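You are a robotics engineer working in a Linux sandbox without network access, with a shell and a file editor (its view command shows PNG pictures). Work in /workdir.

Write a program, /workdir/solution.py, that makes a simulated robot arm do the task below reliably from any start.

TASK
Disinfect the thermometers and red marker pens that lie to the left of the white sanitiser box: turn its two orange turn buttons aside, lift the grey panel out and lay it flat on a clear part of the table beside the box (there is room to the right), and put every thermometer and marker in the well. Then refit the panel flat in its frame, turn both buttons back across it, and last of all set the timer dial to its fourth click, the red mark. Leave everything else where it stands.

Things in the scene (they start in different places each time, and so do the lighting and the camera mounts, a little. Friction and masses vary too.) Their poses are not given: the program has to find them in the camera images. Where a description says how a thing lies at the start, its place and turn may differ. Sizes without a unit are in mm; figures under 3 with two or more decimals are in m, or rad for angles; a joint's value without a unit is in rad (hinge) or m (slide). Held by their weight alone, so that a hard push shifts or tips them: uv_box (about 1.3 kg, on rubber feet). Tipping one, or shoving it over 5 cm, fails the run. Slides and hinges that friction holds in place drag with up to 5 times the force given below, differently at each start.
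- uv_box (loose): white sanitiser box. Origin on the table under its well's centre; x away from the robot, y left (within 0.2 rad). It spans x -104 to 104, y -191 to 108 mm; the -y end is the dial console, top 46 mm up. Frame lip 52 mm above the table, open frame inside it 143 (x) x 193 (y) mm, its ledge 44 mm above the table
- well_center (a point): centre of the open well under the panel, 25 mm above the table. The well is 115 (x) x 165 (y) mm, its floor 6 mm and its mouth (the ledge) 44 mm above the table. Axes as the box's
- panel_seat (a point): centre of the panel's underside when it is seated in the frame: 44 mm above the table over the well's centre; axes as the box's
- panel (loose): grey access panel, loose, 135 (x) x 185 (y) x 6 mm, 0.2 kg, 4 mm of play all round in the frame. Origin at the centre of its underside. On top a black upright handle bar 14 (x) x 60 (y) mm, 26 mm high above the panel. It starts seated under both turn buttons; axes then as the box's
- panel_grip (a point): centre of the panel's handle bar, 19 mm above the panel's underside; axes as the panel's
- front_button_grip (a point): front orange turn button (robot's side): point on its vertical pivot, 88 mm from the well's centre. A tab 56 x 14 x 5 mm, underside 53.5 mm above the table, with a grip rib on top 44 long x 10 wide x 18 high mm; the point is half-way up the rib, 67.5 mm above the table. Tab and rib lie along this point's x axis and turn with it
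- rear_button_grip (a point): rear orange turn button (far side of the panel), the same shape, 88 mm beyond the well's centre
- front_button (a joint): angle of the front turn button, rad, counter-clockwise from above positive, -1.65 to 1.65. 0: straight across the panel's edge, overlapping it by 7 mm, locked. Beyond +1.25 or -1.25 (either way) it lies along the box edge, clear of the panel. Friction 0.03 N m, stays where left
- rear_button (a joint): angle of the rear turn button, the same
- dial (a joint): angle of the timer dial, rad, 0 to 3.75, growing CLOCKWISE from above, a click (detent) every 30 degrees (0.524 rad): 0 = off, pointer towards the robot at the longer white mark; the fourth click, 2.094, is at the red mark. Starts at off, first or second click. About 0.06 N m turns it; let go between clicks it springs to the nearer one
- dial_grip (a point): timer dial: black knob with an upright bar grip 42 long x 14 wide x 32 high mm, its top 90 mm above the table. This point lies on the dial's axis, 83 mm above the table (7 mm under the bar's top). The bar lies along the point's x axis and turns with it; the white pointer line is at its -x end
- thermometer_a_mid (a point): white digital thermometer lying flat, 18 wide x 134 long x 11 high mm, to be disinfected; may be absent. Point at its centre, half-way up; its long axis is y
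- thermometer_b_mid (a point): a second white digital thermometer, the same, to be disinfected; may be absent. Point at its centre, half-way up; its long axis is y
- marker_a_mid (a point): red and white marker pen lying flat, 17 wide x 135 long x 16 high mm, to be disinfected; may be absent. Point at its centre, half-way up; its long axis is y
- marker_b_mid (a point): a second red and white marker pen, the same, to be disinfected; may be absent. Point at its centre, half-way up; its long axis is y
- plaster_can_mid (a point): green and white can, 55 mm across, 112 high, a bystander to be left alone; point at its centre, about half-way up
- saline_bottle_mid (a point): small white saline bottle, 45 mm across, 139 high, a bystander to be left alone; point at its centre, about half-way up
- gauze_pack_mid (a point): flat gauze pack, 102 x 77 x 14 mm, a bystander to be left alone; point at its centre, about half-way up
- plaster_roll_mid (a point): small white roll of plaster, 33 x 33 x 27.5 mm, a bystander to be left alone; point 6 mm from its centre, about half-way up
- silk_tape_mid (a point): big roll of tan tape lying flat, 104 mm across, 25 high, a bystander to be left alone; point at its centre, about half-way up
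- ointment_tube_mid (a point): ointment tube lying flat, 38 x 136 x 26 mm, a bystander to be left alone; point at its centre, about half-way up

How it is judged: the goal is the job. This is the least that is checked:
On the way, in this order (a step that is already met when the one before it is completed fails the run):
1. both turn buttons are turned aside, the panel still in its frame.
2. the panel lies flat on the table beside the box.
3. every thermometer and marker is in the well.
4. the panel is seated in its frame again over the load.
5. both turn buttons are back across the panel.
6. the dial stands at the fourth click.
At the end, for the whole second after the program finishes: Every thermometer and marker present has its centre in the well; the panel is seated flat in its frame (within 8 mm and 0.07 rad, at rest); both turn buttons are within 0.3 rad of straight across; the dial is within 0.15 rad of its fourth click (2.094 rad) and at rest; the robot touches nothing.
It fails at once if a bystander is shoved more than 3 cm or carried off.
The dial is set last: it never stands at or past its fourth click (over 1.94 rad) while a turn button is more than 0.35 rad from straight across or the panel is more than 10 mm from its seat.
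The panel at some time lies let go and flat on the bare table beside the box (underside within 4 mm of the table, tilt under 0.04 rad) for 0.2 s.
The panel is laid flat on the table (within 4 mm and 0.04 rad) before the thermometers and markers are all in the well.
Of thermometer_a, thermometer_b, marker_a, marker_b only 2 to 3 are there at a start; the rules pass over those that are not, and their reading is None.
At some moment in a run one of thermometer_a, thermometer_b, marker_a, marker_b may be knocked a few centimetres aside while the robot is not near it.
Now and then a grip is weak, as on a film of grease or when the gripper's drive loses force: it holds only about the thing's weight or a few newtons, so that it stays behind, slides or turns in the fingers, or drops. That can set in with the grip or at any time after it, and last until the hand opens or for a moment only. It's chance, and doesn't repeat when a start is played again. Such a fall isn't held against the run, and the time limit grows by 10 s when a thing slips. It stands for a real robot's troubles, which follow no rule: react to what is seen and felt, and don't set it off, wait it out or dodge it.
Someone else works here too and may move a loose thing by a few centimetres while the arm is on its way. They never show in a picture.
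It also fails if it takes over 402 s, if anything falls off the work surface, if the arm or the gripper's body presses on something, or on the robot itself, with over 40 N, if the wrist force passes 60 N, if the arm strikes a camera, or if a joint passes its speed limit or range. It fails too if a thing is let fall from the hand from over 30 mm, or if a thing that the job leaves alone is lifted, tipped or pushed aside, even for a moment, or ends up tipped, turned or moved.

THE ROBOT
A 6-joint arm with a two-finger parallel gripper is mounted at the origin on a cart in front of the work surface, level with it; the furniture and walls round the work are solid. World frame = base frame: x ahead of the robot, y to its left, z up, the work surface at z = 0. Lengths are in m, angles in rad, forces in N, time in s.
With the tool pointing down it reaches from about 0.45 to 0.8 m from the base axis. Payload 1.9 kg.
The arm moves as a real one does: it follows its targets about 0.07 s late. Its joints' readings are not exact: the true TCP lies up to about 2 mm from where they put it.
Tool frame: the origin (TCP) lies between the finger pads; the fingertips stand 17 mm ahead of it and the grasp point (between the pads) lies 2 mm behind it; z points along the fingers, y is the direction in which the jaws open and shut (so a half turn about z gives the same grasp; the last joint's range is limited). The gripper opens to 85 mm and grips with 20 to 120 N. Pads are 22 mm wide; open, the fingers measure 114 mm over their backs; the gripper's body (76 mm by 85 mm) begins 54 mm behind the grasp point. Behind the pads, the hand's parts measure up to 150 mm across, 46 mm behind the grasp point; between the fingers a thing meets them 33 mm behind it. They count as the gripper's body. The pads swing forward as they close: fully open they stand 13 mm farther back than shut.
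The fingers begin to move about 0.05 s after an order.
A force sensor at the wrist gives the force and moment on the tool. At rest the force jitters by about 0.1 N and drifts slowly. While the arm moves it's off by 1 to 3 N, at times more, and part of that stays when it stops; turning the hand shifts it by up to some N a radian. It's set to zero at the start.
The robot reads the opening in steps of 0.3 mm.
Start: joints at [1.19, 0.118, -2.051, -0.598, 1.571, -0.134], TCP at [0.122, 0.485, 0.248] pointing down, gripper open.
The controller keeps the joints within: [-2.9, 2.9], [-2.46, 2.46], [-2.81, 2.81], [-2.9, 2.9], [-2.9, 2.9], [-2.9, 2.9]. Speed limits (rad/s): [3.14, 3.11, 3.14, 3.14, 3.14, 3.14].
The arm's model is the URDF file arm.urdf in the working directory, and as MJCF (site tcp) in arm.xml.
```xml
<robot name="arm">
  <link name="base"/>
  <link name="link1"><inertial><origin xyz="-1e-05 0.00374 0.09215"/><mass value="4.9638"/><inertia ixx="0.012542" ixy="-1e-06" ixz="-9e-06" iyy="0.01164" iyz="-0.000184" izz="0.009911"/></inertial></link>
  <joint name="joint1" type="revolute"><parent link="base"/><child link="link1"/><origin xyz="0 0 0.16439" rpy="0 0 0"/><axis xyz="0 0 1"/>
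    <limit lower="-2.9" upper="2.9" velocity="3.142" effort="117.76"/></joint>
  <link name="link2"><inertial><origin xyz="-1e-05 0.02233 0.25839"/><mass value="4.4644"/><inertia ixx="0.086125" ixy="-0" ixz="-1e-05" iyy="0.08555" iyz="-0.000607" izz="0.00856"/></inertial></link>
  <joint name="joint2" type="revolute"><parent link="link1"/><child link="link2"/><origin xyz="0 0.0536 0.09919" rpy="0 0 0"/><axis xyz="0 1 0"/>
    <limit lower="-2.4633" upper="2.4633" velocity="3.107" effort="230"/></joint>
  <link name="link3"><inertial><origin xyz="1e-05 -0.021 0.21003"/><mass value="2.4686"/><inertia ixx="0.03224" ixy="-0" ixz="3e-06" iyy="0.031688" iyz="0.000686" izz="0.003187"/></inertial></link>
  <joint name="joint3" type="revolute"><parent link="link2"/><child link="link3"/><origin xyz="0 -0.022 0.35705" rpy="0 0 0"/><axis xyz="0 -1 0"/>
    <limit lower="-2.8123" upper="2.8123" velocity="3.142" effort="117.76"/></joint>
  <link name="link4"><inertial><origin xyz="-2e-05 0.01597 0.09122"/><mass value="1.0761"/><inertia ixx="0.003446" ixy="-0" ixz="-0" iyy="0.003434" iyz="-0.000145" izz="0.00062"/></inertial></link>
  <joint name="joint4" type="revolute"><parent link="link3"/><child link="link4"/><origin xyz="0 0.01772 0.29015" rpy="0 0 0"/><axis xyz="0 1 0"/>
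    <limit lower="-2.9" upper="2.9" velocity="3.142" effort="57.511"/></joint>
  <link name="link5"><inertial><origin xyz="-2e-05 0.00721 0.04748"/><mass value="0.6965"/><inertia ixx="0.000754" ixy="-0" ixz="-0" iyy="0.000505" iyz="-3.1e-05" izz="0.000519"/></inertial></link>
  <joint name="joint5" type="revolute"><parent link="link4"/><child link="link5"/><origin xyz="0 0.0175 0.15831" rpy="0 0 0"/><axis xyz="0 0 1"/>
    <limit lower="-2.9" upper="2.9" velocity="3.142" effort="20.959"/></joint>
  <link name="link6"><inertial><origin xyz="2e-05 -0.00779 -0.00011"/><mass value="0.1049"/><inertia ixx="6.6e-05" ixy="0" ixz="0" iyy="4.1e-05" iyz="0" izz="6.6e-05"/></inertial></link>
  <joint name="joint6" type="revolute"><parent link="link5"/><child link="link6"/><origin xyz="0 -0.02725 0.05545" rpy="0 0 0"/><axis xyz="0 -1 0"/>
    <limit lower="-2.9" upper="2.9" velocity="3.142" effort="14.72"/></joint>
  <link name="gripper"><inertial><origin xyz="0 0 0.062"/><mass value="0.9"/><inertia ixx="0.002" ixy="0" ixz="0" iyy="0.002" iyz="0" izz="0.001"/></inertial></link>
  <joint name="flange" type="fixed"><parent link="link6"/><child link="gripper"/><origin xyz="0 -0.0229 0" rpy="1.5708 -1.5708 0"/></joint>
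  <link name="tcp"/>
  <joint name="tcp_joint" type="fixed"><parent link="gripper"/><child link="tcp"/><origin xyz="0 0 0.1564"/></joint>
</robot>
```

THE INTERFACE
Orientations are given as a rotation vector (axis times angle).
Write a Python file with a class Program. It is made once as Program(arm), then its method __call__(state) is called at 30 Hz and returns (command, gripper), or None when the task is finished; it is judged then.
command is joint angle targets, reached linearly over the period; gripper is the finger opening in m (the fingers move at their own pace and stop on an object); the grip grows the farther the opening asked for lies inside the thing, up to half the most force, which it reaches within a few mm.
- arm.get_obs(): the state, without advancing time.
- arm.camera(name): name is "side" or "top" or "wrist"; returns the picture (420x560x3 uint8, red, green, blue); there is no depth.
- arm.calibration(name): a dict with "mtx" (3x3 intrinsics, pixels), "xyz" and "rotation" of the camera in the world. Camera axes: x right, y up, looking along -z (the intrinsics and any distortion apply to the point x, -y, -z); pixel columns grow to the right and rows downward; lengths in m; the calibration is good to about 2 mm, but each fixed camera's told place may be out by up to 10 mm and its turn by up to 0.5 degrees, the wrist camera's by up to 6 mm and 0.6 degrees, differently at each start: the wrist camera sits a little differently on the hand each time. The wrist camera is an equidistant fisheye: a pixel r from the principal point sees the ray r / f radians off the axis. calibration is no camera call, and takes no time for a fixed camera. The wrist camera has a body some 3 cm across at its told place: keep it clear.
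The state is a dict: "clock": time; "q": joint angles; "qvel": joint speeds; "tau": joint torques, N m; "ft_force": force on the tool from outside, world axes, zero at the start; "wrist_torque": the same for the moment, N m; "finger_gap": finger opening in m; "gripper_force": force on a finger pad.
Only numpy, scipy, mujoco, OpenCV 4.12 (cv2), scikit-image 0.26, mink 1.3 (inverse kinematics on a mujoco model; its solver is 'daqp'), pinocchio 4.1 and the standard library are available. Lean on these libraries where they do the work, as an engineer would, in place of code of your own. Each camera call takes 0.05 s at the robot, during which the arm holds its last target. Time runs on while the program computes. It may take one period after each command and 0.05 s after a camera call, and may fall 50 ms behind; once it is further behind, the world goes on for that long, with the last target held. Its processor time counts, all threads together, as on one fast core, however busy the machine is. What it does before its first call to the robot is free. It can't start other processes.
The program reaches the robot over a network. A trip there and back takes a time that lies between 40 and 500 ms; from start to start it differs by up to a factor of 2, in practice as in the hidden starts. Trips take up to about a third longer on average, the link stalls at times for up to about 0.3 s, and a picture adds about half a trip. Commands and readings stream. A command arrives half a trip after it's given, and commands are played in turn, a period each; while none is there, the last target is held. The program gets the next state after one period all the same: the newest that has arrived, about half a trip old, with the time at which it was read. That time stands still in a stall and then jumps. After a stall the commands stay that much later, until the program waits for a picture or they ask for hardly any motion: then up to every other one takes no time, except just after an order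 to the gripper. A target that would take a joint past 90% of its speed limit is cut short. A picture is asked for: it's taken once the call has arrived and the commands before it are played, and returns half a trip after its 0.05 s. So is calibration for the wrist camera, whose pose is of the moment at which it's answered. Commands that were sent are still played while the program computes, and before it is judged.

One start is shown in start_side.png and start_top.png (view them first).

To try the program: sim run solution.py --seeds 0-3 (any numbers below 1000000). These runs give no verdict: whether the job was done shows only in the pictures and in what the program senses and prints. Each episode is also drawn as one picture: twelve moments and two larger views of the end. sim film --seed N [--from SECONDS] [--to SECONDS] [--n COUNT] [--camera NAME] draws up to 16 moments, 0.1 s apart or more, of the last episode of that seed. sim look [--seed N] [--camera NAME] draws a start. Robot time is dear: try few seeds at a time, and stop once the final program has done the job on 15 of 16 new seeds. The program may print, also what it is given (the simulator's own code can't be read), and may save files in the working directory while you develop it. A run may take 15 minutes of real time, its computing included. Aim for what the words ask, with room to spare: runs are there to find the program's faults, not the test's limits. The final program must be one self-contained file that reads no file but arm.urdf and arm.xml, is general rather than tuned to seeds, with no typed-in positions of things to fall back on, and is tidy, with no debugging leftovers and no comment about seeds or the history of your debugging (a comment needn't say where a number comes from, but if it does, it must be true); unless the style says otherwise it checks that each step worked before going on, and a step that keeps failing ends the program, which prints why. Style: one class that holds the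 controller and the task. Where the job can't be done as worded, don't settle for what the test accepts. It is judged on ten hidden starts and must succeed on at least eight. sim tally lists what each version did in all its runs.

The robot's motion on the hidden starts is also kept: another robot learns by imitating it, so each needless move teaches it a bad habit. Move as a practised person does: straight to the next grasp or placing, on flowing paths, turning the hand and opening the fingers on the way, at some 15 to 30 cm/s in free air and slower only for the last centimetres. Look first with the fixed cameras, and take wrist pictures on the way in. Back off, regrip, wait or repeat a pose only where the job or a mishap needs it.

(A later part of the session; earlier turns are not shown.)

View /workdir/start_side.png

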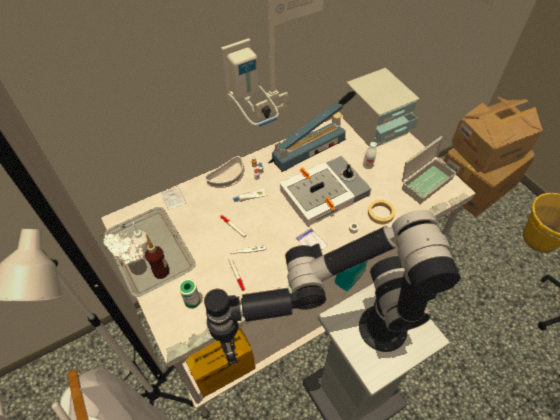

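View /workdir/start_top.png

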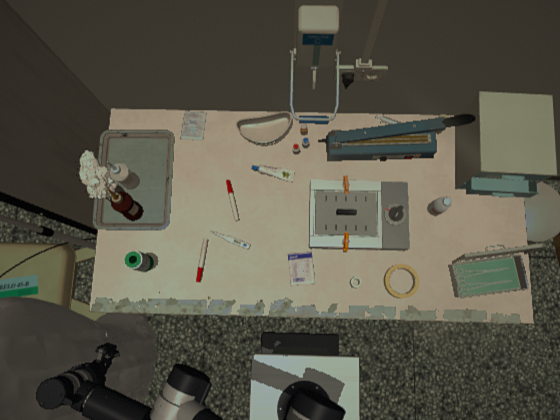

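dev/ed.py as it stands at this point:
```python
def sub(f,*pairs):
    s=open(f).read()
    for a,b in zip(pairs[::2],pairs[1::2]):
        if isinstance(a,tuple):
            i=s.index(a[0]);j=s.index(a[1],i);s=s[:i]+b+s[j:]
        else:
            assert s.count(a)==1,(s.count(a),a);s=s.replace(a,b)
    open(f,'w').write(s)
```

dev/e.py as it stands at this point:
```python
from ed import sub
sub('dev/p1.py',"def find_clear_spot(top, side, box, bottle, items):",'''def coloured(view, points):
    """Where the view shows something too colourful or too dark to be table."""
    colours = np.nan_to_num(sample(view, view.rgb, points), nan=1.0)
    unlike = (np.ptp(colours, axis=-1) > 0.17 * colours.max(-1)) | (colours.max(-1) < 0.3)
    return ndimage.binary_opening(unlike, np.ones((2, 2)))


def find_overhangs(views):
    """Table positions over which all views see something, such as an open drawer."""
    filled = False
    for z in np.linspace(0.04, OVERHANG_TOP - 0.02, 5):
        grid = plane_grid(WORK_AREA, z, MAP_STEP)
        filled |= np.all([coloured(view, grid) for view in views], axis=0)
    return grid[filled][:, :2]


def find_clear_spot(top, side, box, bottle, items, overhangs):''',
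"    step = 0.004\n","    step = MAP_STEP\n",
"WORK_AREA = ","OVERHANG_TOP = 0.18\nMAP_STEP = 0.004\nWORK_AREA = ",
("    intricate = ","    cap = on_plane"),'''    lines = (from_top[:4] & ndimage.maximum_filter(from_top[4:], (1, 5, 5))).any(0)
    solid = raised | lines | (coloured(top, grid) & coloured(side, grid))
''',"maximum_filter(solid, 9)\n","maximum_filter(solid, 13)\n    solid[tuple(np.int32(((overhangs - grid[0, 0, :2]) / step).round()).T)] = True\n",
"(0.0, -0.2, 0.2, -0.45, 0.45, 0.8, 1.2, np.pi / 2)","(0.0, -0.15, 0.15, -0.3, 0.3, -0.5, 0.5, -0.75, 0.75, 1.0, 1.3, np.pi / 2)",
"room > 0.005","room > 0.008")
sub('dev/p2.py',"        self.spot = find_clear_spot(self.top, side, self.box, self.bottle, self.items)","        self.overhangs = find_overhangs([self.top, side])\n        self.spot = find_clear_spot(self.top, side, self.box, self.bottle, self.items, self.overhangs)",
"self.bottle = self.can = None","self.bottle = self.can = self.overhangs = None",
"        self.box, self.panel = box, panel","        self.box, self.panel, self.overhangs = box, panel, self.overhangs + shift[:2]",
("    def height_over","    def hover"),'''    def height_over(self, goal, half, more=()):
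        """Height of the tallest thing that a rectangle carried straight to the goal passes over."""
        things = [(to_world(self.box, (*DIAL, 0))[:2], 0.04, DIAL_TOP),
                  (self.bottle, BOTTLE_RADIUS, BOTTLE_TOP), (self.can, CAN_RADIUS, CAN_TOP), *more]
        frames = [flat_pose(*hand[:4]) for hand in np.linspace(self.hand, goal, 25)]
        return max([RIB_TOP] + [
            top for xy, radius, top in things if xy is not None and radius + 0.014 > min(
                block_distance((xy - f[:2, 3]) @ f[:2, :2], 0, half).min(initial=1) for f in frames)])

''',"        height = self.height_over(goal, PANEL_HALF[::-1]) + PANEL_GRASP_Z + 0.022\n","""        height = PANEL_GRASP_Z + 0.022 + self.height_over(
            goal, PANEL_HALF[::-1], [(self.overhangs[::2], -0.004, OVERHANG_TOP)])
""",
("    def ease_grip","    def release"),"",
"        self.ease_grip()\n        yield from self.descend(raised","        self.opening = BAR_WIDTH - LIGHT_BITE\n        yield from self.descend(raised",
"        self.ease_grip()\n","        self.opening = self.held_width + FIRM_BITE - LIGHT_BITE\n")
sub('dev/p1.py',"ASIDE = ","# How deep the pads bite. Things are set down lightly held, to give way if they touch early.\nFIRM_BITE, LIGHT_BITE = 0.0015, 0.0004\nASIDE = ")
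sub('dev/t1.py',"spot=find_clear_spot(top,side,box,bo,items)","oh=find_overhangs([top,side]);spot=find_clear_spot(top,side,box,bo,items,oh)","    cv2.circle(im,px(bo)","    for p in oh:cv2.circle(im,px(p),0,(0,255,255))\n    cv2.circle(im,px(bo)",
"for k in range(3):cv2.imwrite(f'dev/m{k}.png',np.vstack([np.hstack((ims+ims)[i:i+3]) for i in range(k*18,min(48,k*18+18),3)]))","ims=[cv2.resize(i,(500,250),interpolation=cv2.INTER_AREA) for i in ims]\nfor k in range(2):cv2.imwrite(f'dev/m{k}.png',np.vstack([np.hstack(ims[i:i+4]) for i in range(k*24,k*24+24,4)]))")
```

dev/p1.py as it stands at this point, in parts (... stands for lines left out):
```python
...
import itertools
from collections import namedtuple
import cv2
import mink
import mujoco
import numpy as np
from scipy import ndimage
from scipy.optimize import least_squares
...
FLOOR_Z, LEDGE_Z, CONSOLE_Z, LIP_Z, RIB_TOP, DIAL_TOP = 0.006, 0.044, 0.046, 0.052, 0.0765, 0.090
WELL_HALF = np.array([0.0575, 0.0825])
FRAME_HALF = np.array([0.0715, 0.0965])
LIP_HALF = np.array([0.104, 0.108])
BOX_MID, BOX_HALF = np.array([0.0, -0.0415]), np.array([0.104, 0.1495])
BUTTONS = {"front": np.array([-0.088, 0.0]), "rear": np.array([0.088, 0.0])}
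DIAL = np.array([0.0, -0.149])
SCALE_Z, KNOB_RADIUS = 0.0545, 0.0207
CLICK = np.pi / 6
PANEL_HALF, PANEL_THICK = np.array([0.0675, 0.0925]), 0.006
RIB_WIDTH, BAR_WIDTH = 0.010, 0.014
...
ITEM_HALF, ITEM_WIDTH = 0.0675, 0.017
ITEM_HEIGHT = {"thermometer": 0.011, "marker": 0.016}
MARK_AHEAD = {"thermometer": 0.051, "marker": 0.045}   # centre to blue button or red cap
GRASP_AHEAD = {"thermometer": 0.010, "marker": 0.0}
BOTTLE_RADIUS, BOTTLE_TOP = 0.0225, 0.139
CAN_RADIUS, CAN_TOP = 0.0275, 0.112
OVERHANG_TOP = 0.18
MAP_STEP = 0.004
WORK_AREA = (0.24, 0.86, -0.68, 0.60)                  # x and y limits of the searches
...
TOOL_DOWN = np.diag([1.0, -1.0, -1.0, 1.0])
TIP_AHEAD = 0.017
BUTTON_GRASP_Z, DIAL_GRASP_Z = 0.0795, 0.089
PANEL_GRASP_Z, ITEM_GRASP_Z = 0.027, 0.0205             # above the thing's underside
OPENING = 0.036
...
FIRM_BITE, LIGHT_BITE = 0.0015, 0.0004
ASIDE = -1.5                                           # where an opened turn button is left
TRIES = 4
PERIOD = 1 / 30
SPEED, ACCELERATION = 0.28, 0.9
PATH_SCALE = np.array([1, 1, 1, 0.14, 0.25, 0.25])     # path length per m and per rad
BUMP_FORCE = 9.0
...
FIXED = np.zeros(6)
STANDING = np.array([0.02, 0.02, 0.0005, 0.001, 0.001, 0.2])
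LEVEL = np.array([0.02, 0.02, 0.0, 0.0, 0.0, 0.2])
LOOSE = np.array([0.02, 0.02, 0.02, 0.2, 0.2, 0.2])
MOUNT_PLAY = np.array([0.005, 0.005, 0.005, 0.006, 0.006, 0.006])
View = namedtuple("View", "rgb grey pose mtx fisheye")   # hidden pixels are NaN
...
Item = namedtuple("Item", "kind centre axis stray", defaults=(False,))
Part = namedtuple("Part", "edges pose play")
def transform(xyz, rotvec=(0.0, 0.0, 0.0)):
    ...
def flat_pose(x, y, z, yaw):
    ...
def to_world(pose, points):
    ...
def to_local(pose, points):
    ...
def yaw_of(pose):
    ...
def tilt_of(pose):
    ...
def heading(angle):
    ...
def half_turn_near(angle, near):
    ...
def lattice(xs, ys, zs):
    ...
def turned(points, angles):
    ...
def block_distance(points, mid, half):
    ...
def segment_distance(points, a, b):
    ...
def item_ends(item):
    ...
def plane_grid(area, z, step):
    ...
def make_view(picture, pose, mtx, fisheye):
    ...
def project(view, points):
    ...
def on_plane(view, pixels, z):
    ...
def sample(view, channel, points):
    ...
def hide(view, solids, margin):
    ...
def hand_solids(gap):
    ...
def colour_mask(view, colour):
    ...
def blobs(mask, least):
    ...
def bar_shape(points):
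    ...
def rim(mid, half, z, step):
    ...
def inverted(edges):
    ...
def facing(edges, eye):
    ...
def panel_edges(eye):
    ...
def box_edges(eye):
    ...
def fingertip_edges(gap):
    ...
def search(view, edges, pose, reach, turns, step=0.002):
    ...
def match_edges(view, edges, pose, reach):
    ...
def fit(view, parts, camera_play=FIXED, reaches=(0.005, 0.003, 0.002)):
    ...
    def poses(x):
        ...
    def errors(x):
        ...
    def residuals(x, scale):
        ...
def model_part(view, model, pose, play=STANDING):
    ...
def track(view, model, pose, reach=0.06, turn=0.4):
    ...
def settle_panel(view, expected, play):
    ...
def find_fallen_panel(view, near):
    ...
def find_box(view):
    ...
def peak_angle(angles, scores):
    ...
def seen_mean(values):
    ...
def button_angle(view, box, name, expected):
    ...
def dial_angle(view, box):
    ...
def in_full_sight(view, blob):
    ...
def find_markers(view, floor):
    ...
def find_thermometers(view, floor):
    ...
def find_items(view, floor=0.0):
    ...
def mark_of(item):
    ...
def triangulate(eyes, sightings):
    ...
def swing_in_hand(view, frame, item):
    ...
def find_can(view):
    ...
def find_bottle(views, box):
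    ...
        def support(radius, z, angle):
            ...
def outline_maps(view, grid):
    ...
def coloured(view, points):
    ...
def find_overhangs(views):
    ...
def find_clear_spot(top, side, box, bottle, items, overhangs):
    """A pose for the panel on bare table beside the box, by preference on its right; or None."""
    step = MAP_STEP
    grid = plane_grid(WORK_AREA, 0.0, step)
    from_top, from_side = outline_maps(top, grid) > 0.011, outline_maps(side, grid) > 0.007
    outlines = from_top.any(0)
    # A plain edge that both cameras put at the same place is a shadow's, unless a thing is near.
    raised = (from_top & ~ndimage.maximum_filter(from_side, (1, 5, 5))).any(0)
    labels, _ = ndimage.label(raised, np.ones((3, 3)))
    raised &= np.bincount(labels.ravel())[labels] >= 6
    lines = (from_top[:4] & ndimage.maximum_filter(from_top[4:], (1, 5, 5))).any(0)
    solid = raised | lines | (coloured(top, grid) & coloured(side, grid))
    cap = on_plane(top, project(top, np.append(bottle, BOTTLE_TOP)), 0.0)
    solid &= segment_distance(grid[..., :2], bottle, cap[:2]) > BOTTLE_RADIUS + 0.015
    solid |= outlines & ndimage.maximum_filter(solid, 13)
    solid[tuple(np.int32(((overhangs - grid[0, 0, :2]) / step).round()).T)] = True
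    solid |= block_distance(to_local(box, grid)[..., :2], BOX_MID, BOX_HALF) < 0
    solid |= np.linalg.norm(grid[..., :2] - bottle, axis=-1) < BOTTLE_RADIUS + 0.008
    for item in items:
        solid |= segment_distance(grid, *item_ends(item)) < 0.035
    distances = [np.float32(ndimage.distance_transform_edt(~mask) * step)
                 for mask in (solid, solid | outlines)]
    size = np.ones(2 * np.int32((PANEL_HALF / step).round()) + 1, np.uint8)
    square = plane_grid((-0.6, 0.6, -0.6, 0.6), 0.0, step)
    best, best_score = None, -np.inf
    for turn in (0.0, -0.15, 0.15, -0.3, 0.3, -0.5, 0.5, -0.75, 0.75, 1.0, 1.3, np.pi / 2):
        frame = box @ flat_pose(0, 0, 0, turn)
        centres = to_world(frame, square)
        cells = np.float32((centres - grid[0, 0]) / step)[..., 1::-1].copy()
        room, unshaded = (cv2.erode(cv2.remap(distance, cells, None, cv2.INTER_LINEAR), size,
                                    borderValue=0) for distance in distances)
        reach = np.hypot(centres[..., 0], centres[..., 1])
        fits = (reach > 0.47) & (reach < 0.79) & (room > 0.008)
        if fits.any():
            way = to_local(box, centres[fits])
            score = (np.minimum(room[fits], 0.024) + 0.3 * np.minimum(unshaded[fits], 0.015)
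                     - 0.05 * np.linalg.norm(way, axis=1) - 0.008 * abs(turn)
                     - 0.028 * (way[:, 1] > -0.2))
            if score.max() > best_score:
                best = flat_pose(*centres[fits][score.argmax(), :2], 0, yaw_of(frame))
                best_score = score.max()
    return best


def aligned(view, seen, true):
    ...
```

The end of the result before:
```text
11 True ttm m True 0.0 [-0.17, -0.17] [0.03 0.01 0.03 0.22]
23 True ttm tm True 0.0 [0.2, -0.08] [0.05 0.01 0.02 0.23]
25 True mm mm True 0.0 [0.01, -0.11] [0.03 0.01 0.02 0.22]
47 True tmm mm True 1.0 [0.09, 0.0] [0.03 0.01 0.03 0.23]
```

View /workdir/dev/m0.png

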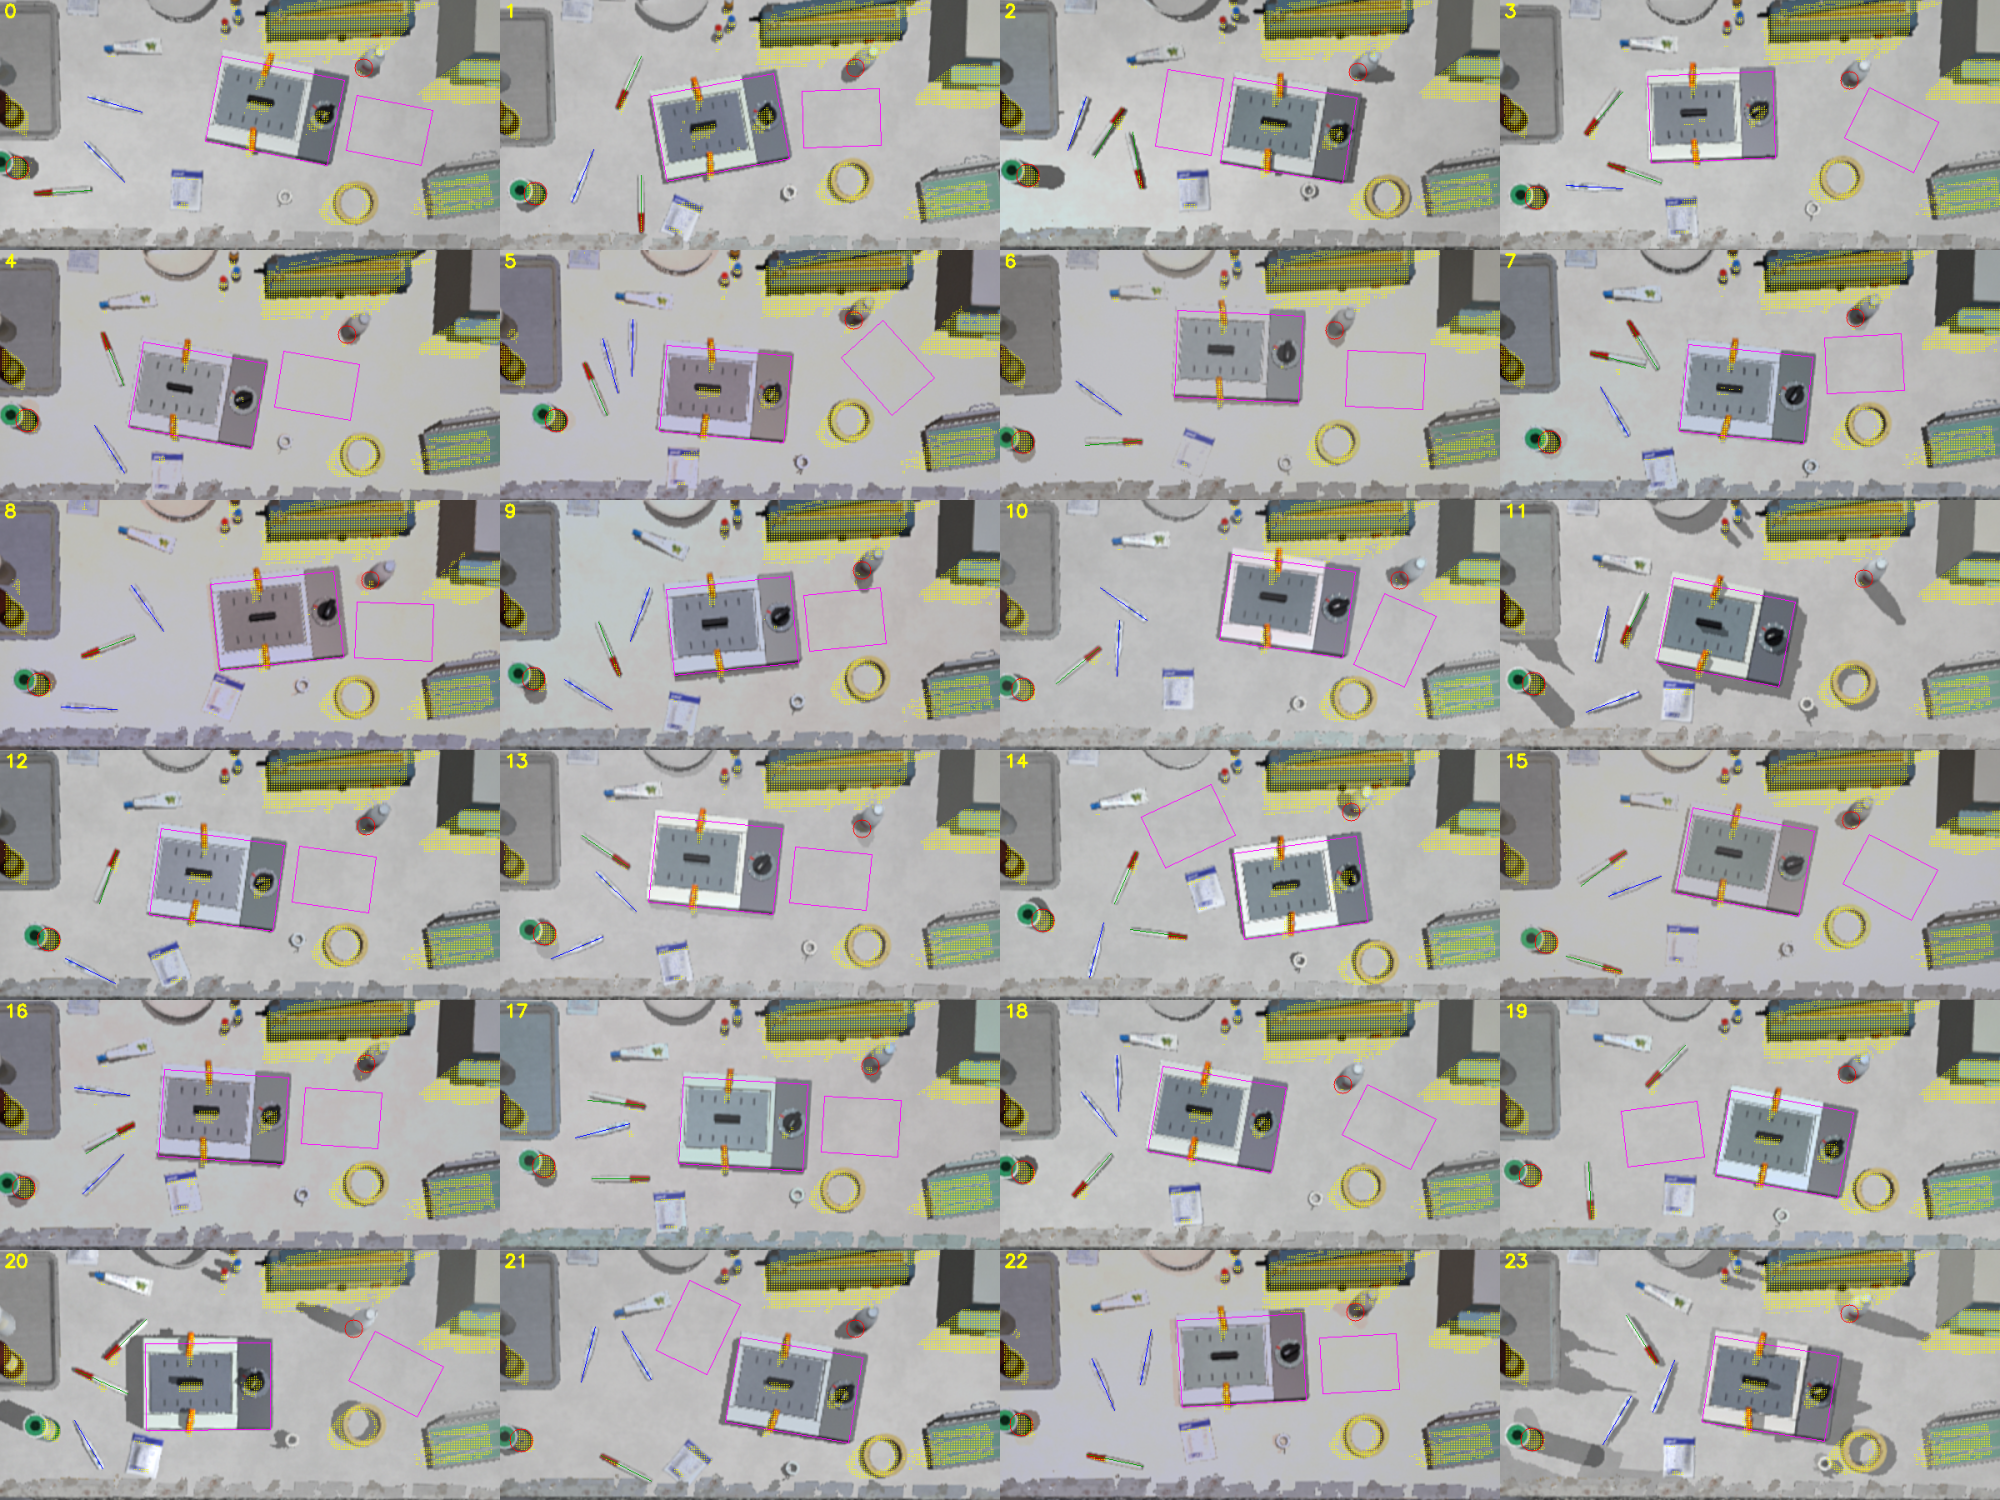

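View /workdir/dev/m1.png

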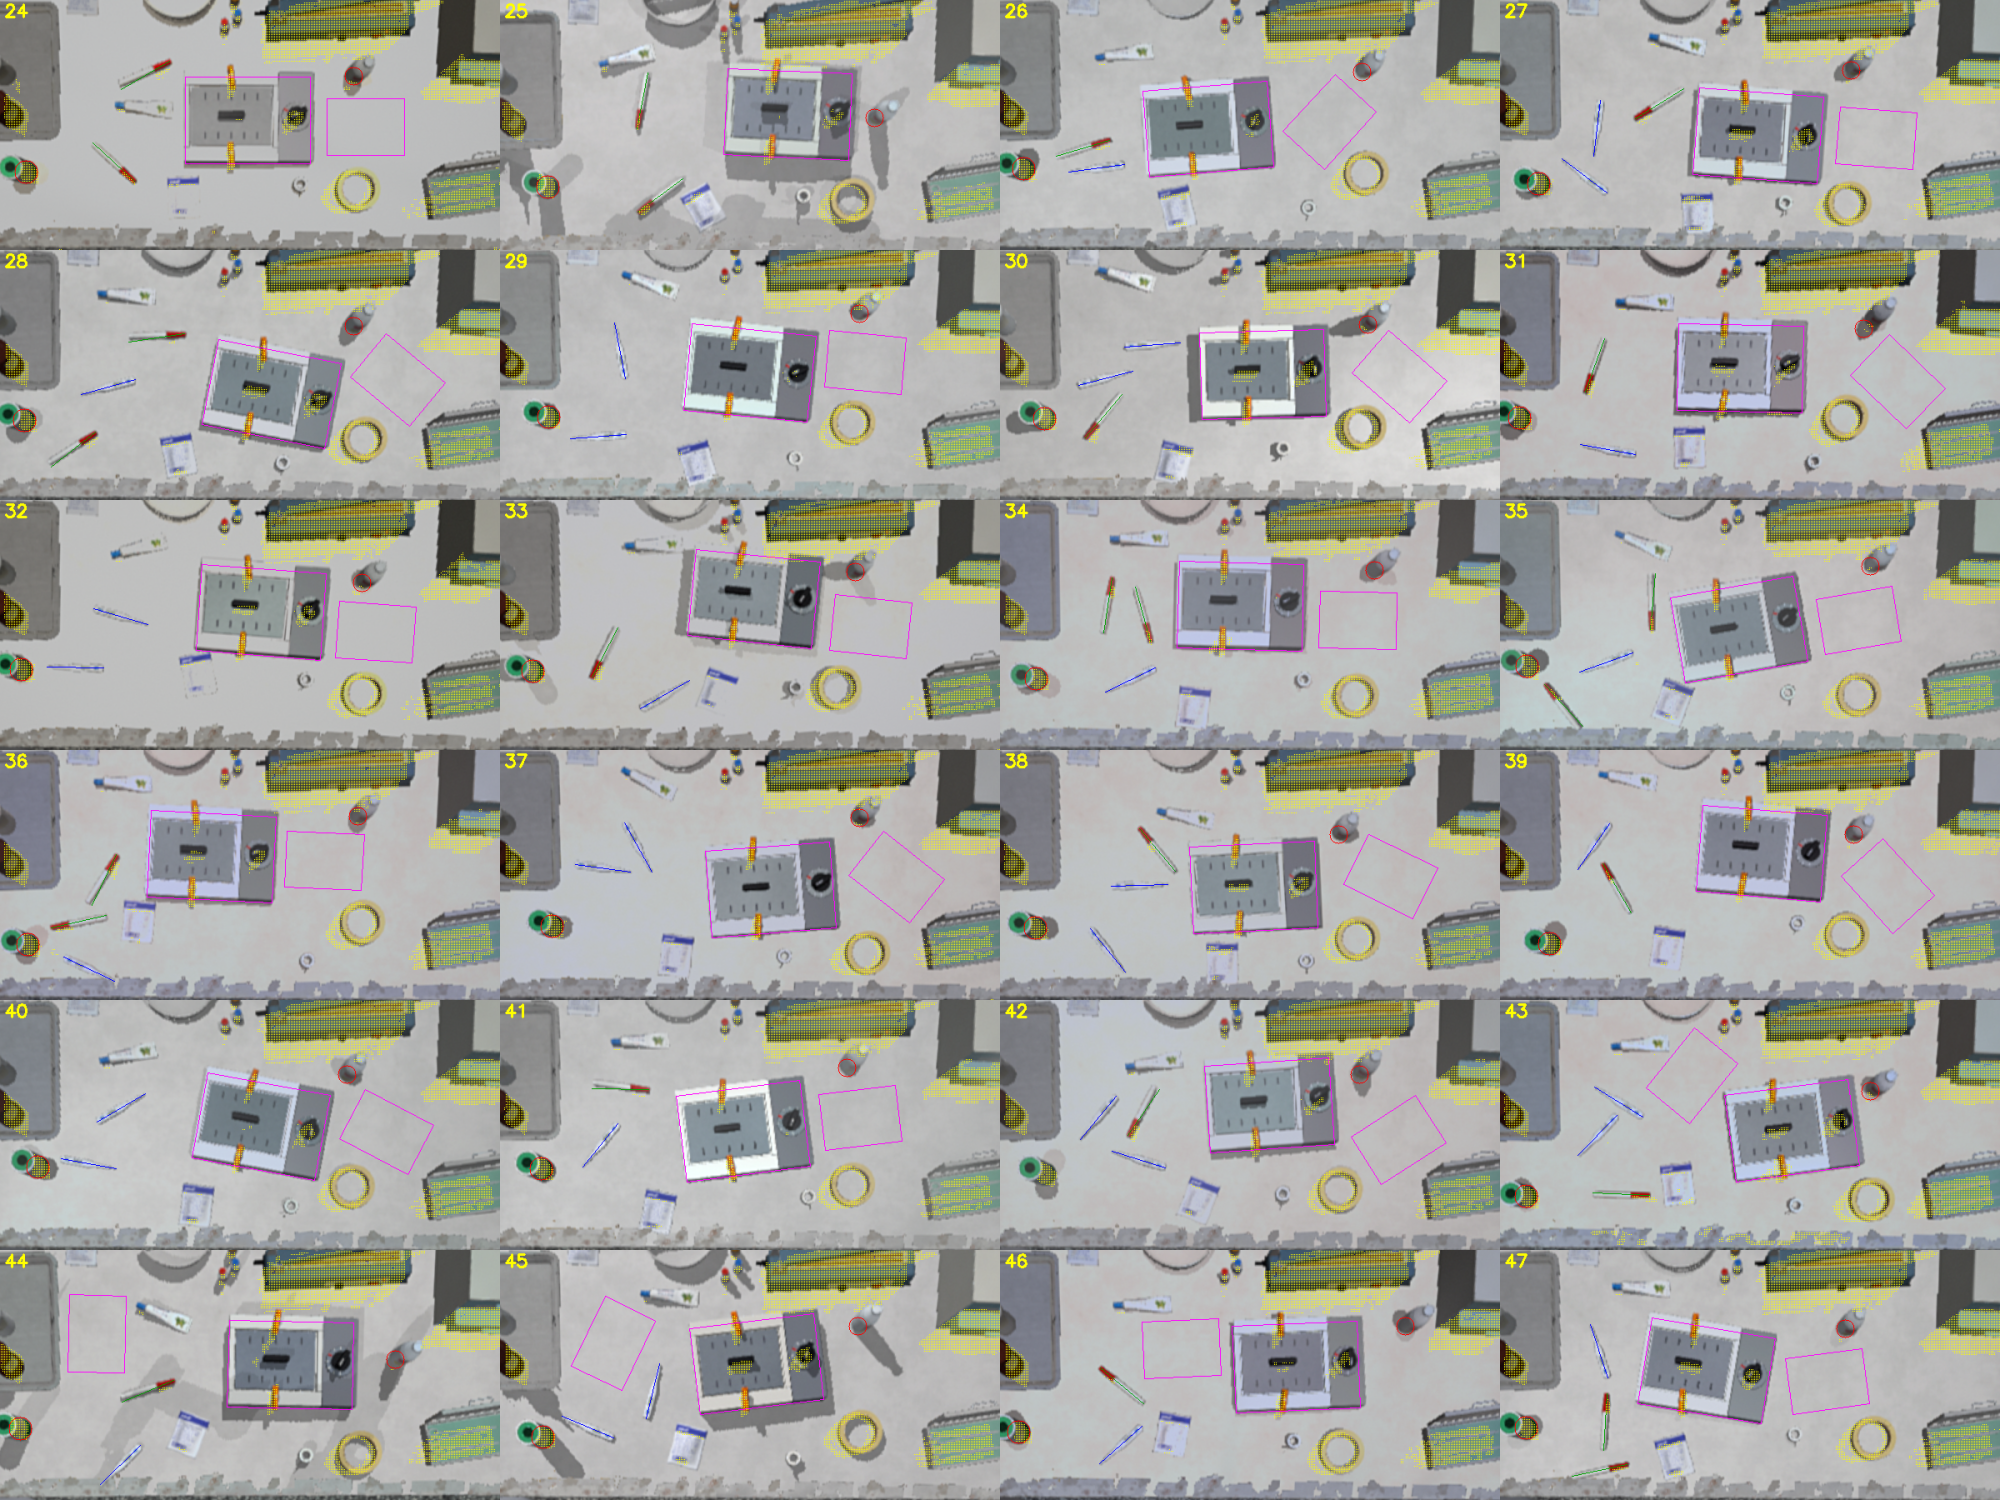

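```bash
cd /workdir; cat > dev/e.py <<'E'
from ed import sub
sub('dev/p1.py',"OVERHANG_TOP = 0.18","OVERHANG_TOP = 0.14","OVERHANG_TOP - 0.02, 5","OVERHANG_TOP - 0.02, 4",
("    solid = raised | lines","    solid |= outlines &"),'''    lines &= np.linalg.norm(grid[..., :2] - bottle, axis=-1) > 0.22   # its shadow is narrow too
    small = outlines & ndimage.maximum_filter(from_top, (1, 7, 7)).all(0)
    solid = raised | lines | small | (coloured(top, grid) & coloured(side, grid))
    # The box and the bottle count by their footprints, not by the table that they hide.
    lid, cap = on_plane(top, project(top, [(*box[:2, 3], LIP_Z), (*bottle, BOTTLE_TOP)]), 0.0)
    solid &= block_distance(to_local(box, grid - (lid - box[:3, 3]) / 2)[..., :2],
                            BOX_MID, BOX_HALF) > 0.025
    solid &= segment_distance(grid[..., :2], bottle, cap[:2]) > BOTTLE_RADIUS + 0.015
''',"room > 0.008","room > 0.004","- 0.028 * (way[:, 1] > -0.2))","- 0.028 * (way[:, 1] > -0.2) + 4 * np.minimum(room[fits] - 0.01, 0))")
E
PYTHONPATH=dev python3 dev/e.py; echo "cv2.imwrite('dev/m0.png',np.vstack([np.hstack([ims[s] for s in r]) for r in((2,10,11,14),(19,21,23,25),(43,44,45,46),(5,8,28,42),(0,20,32,39))]))" >> dev/t1.py; python3 dev/t1.py | grep -E ' 0.0 \[|^47'
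```

View /workdir/dev/m0.png

```text
47 True tmm mm True 1.0 [0.09, 0.0] [0.03 0.01 0.03 0.2 ]
```

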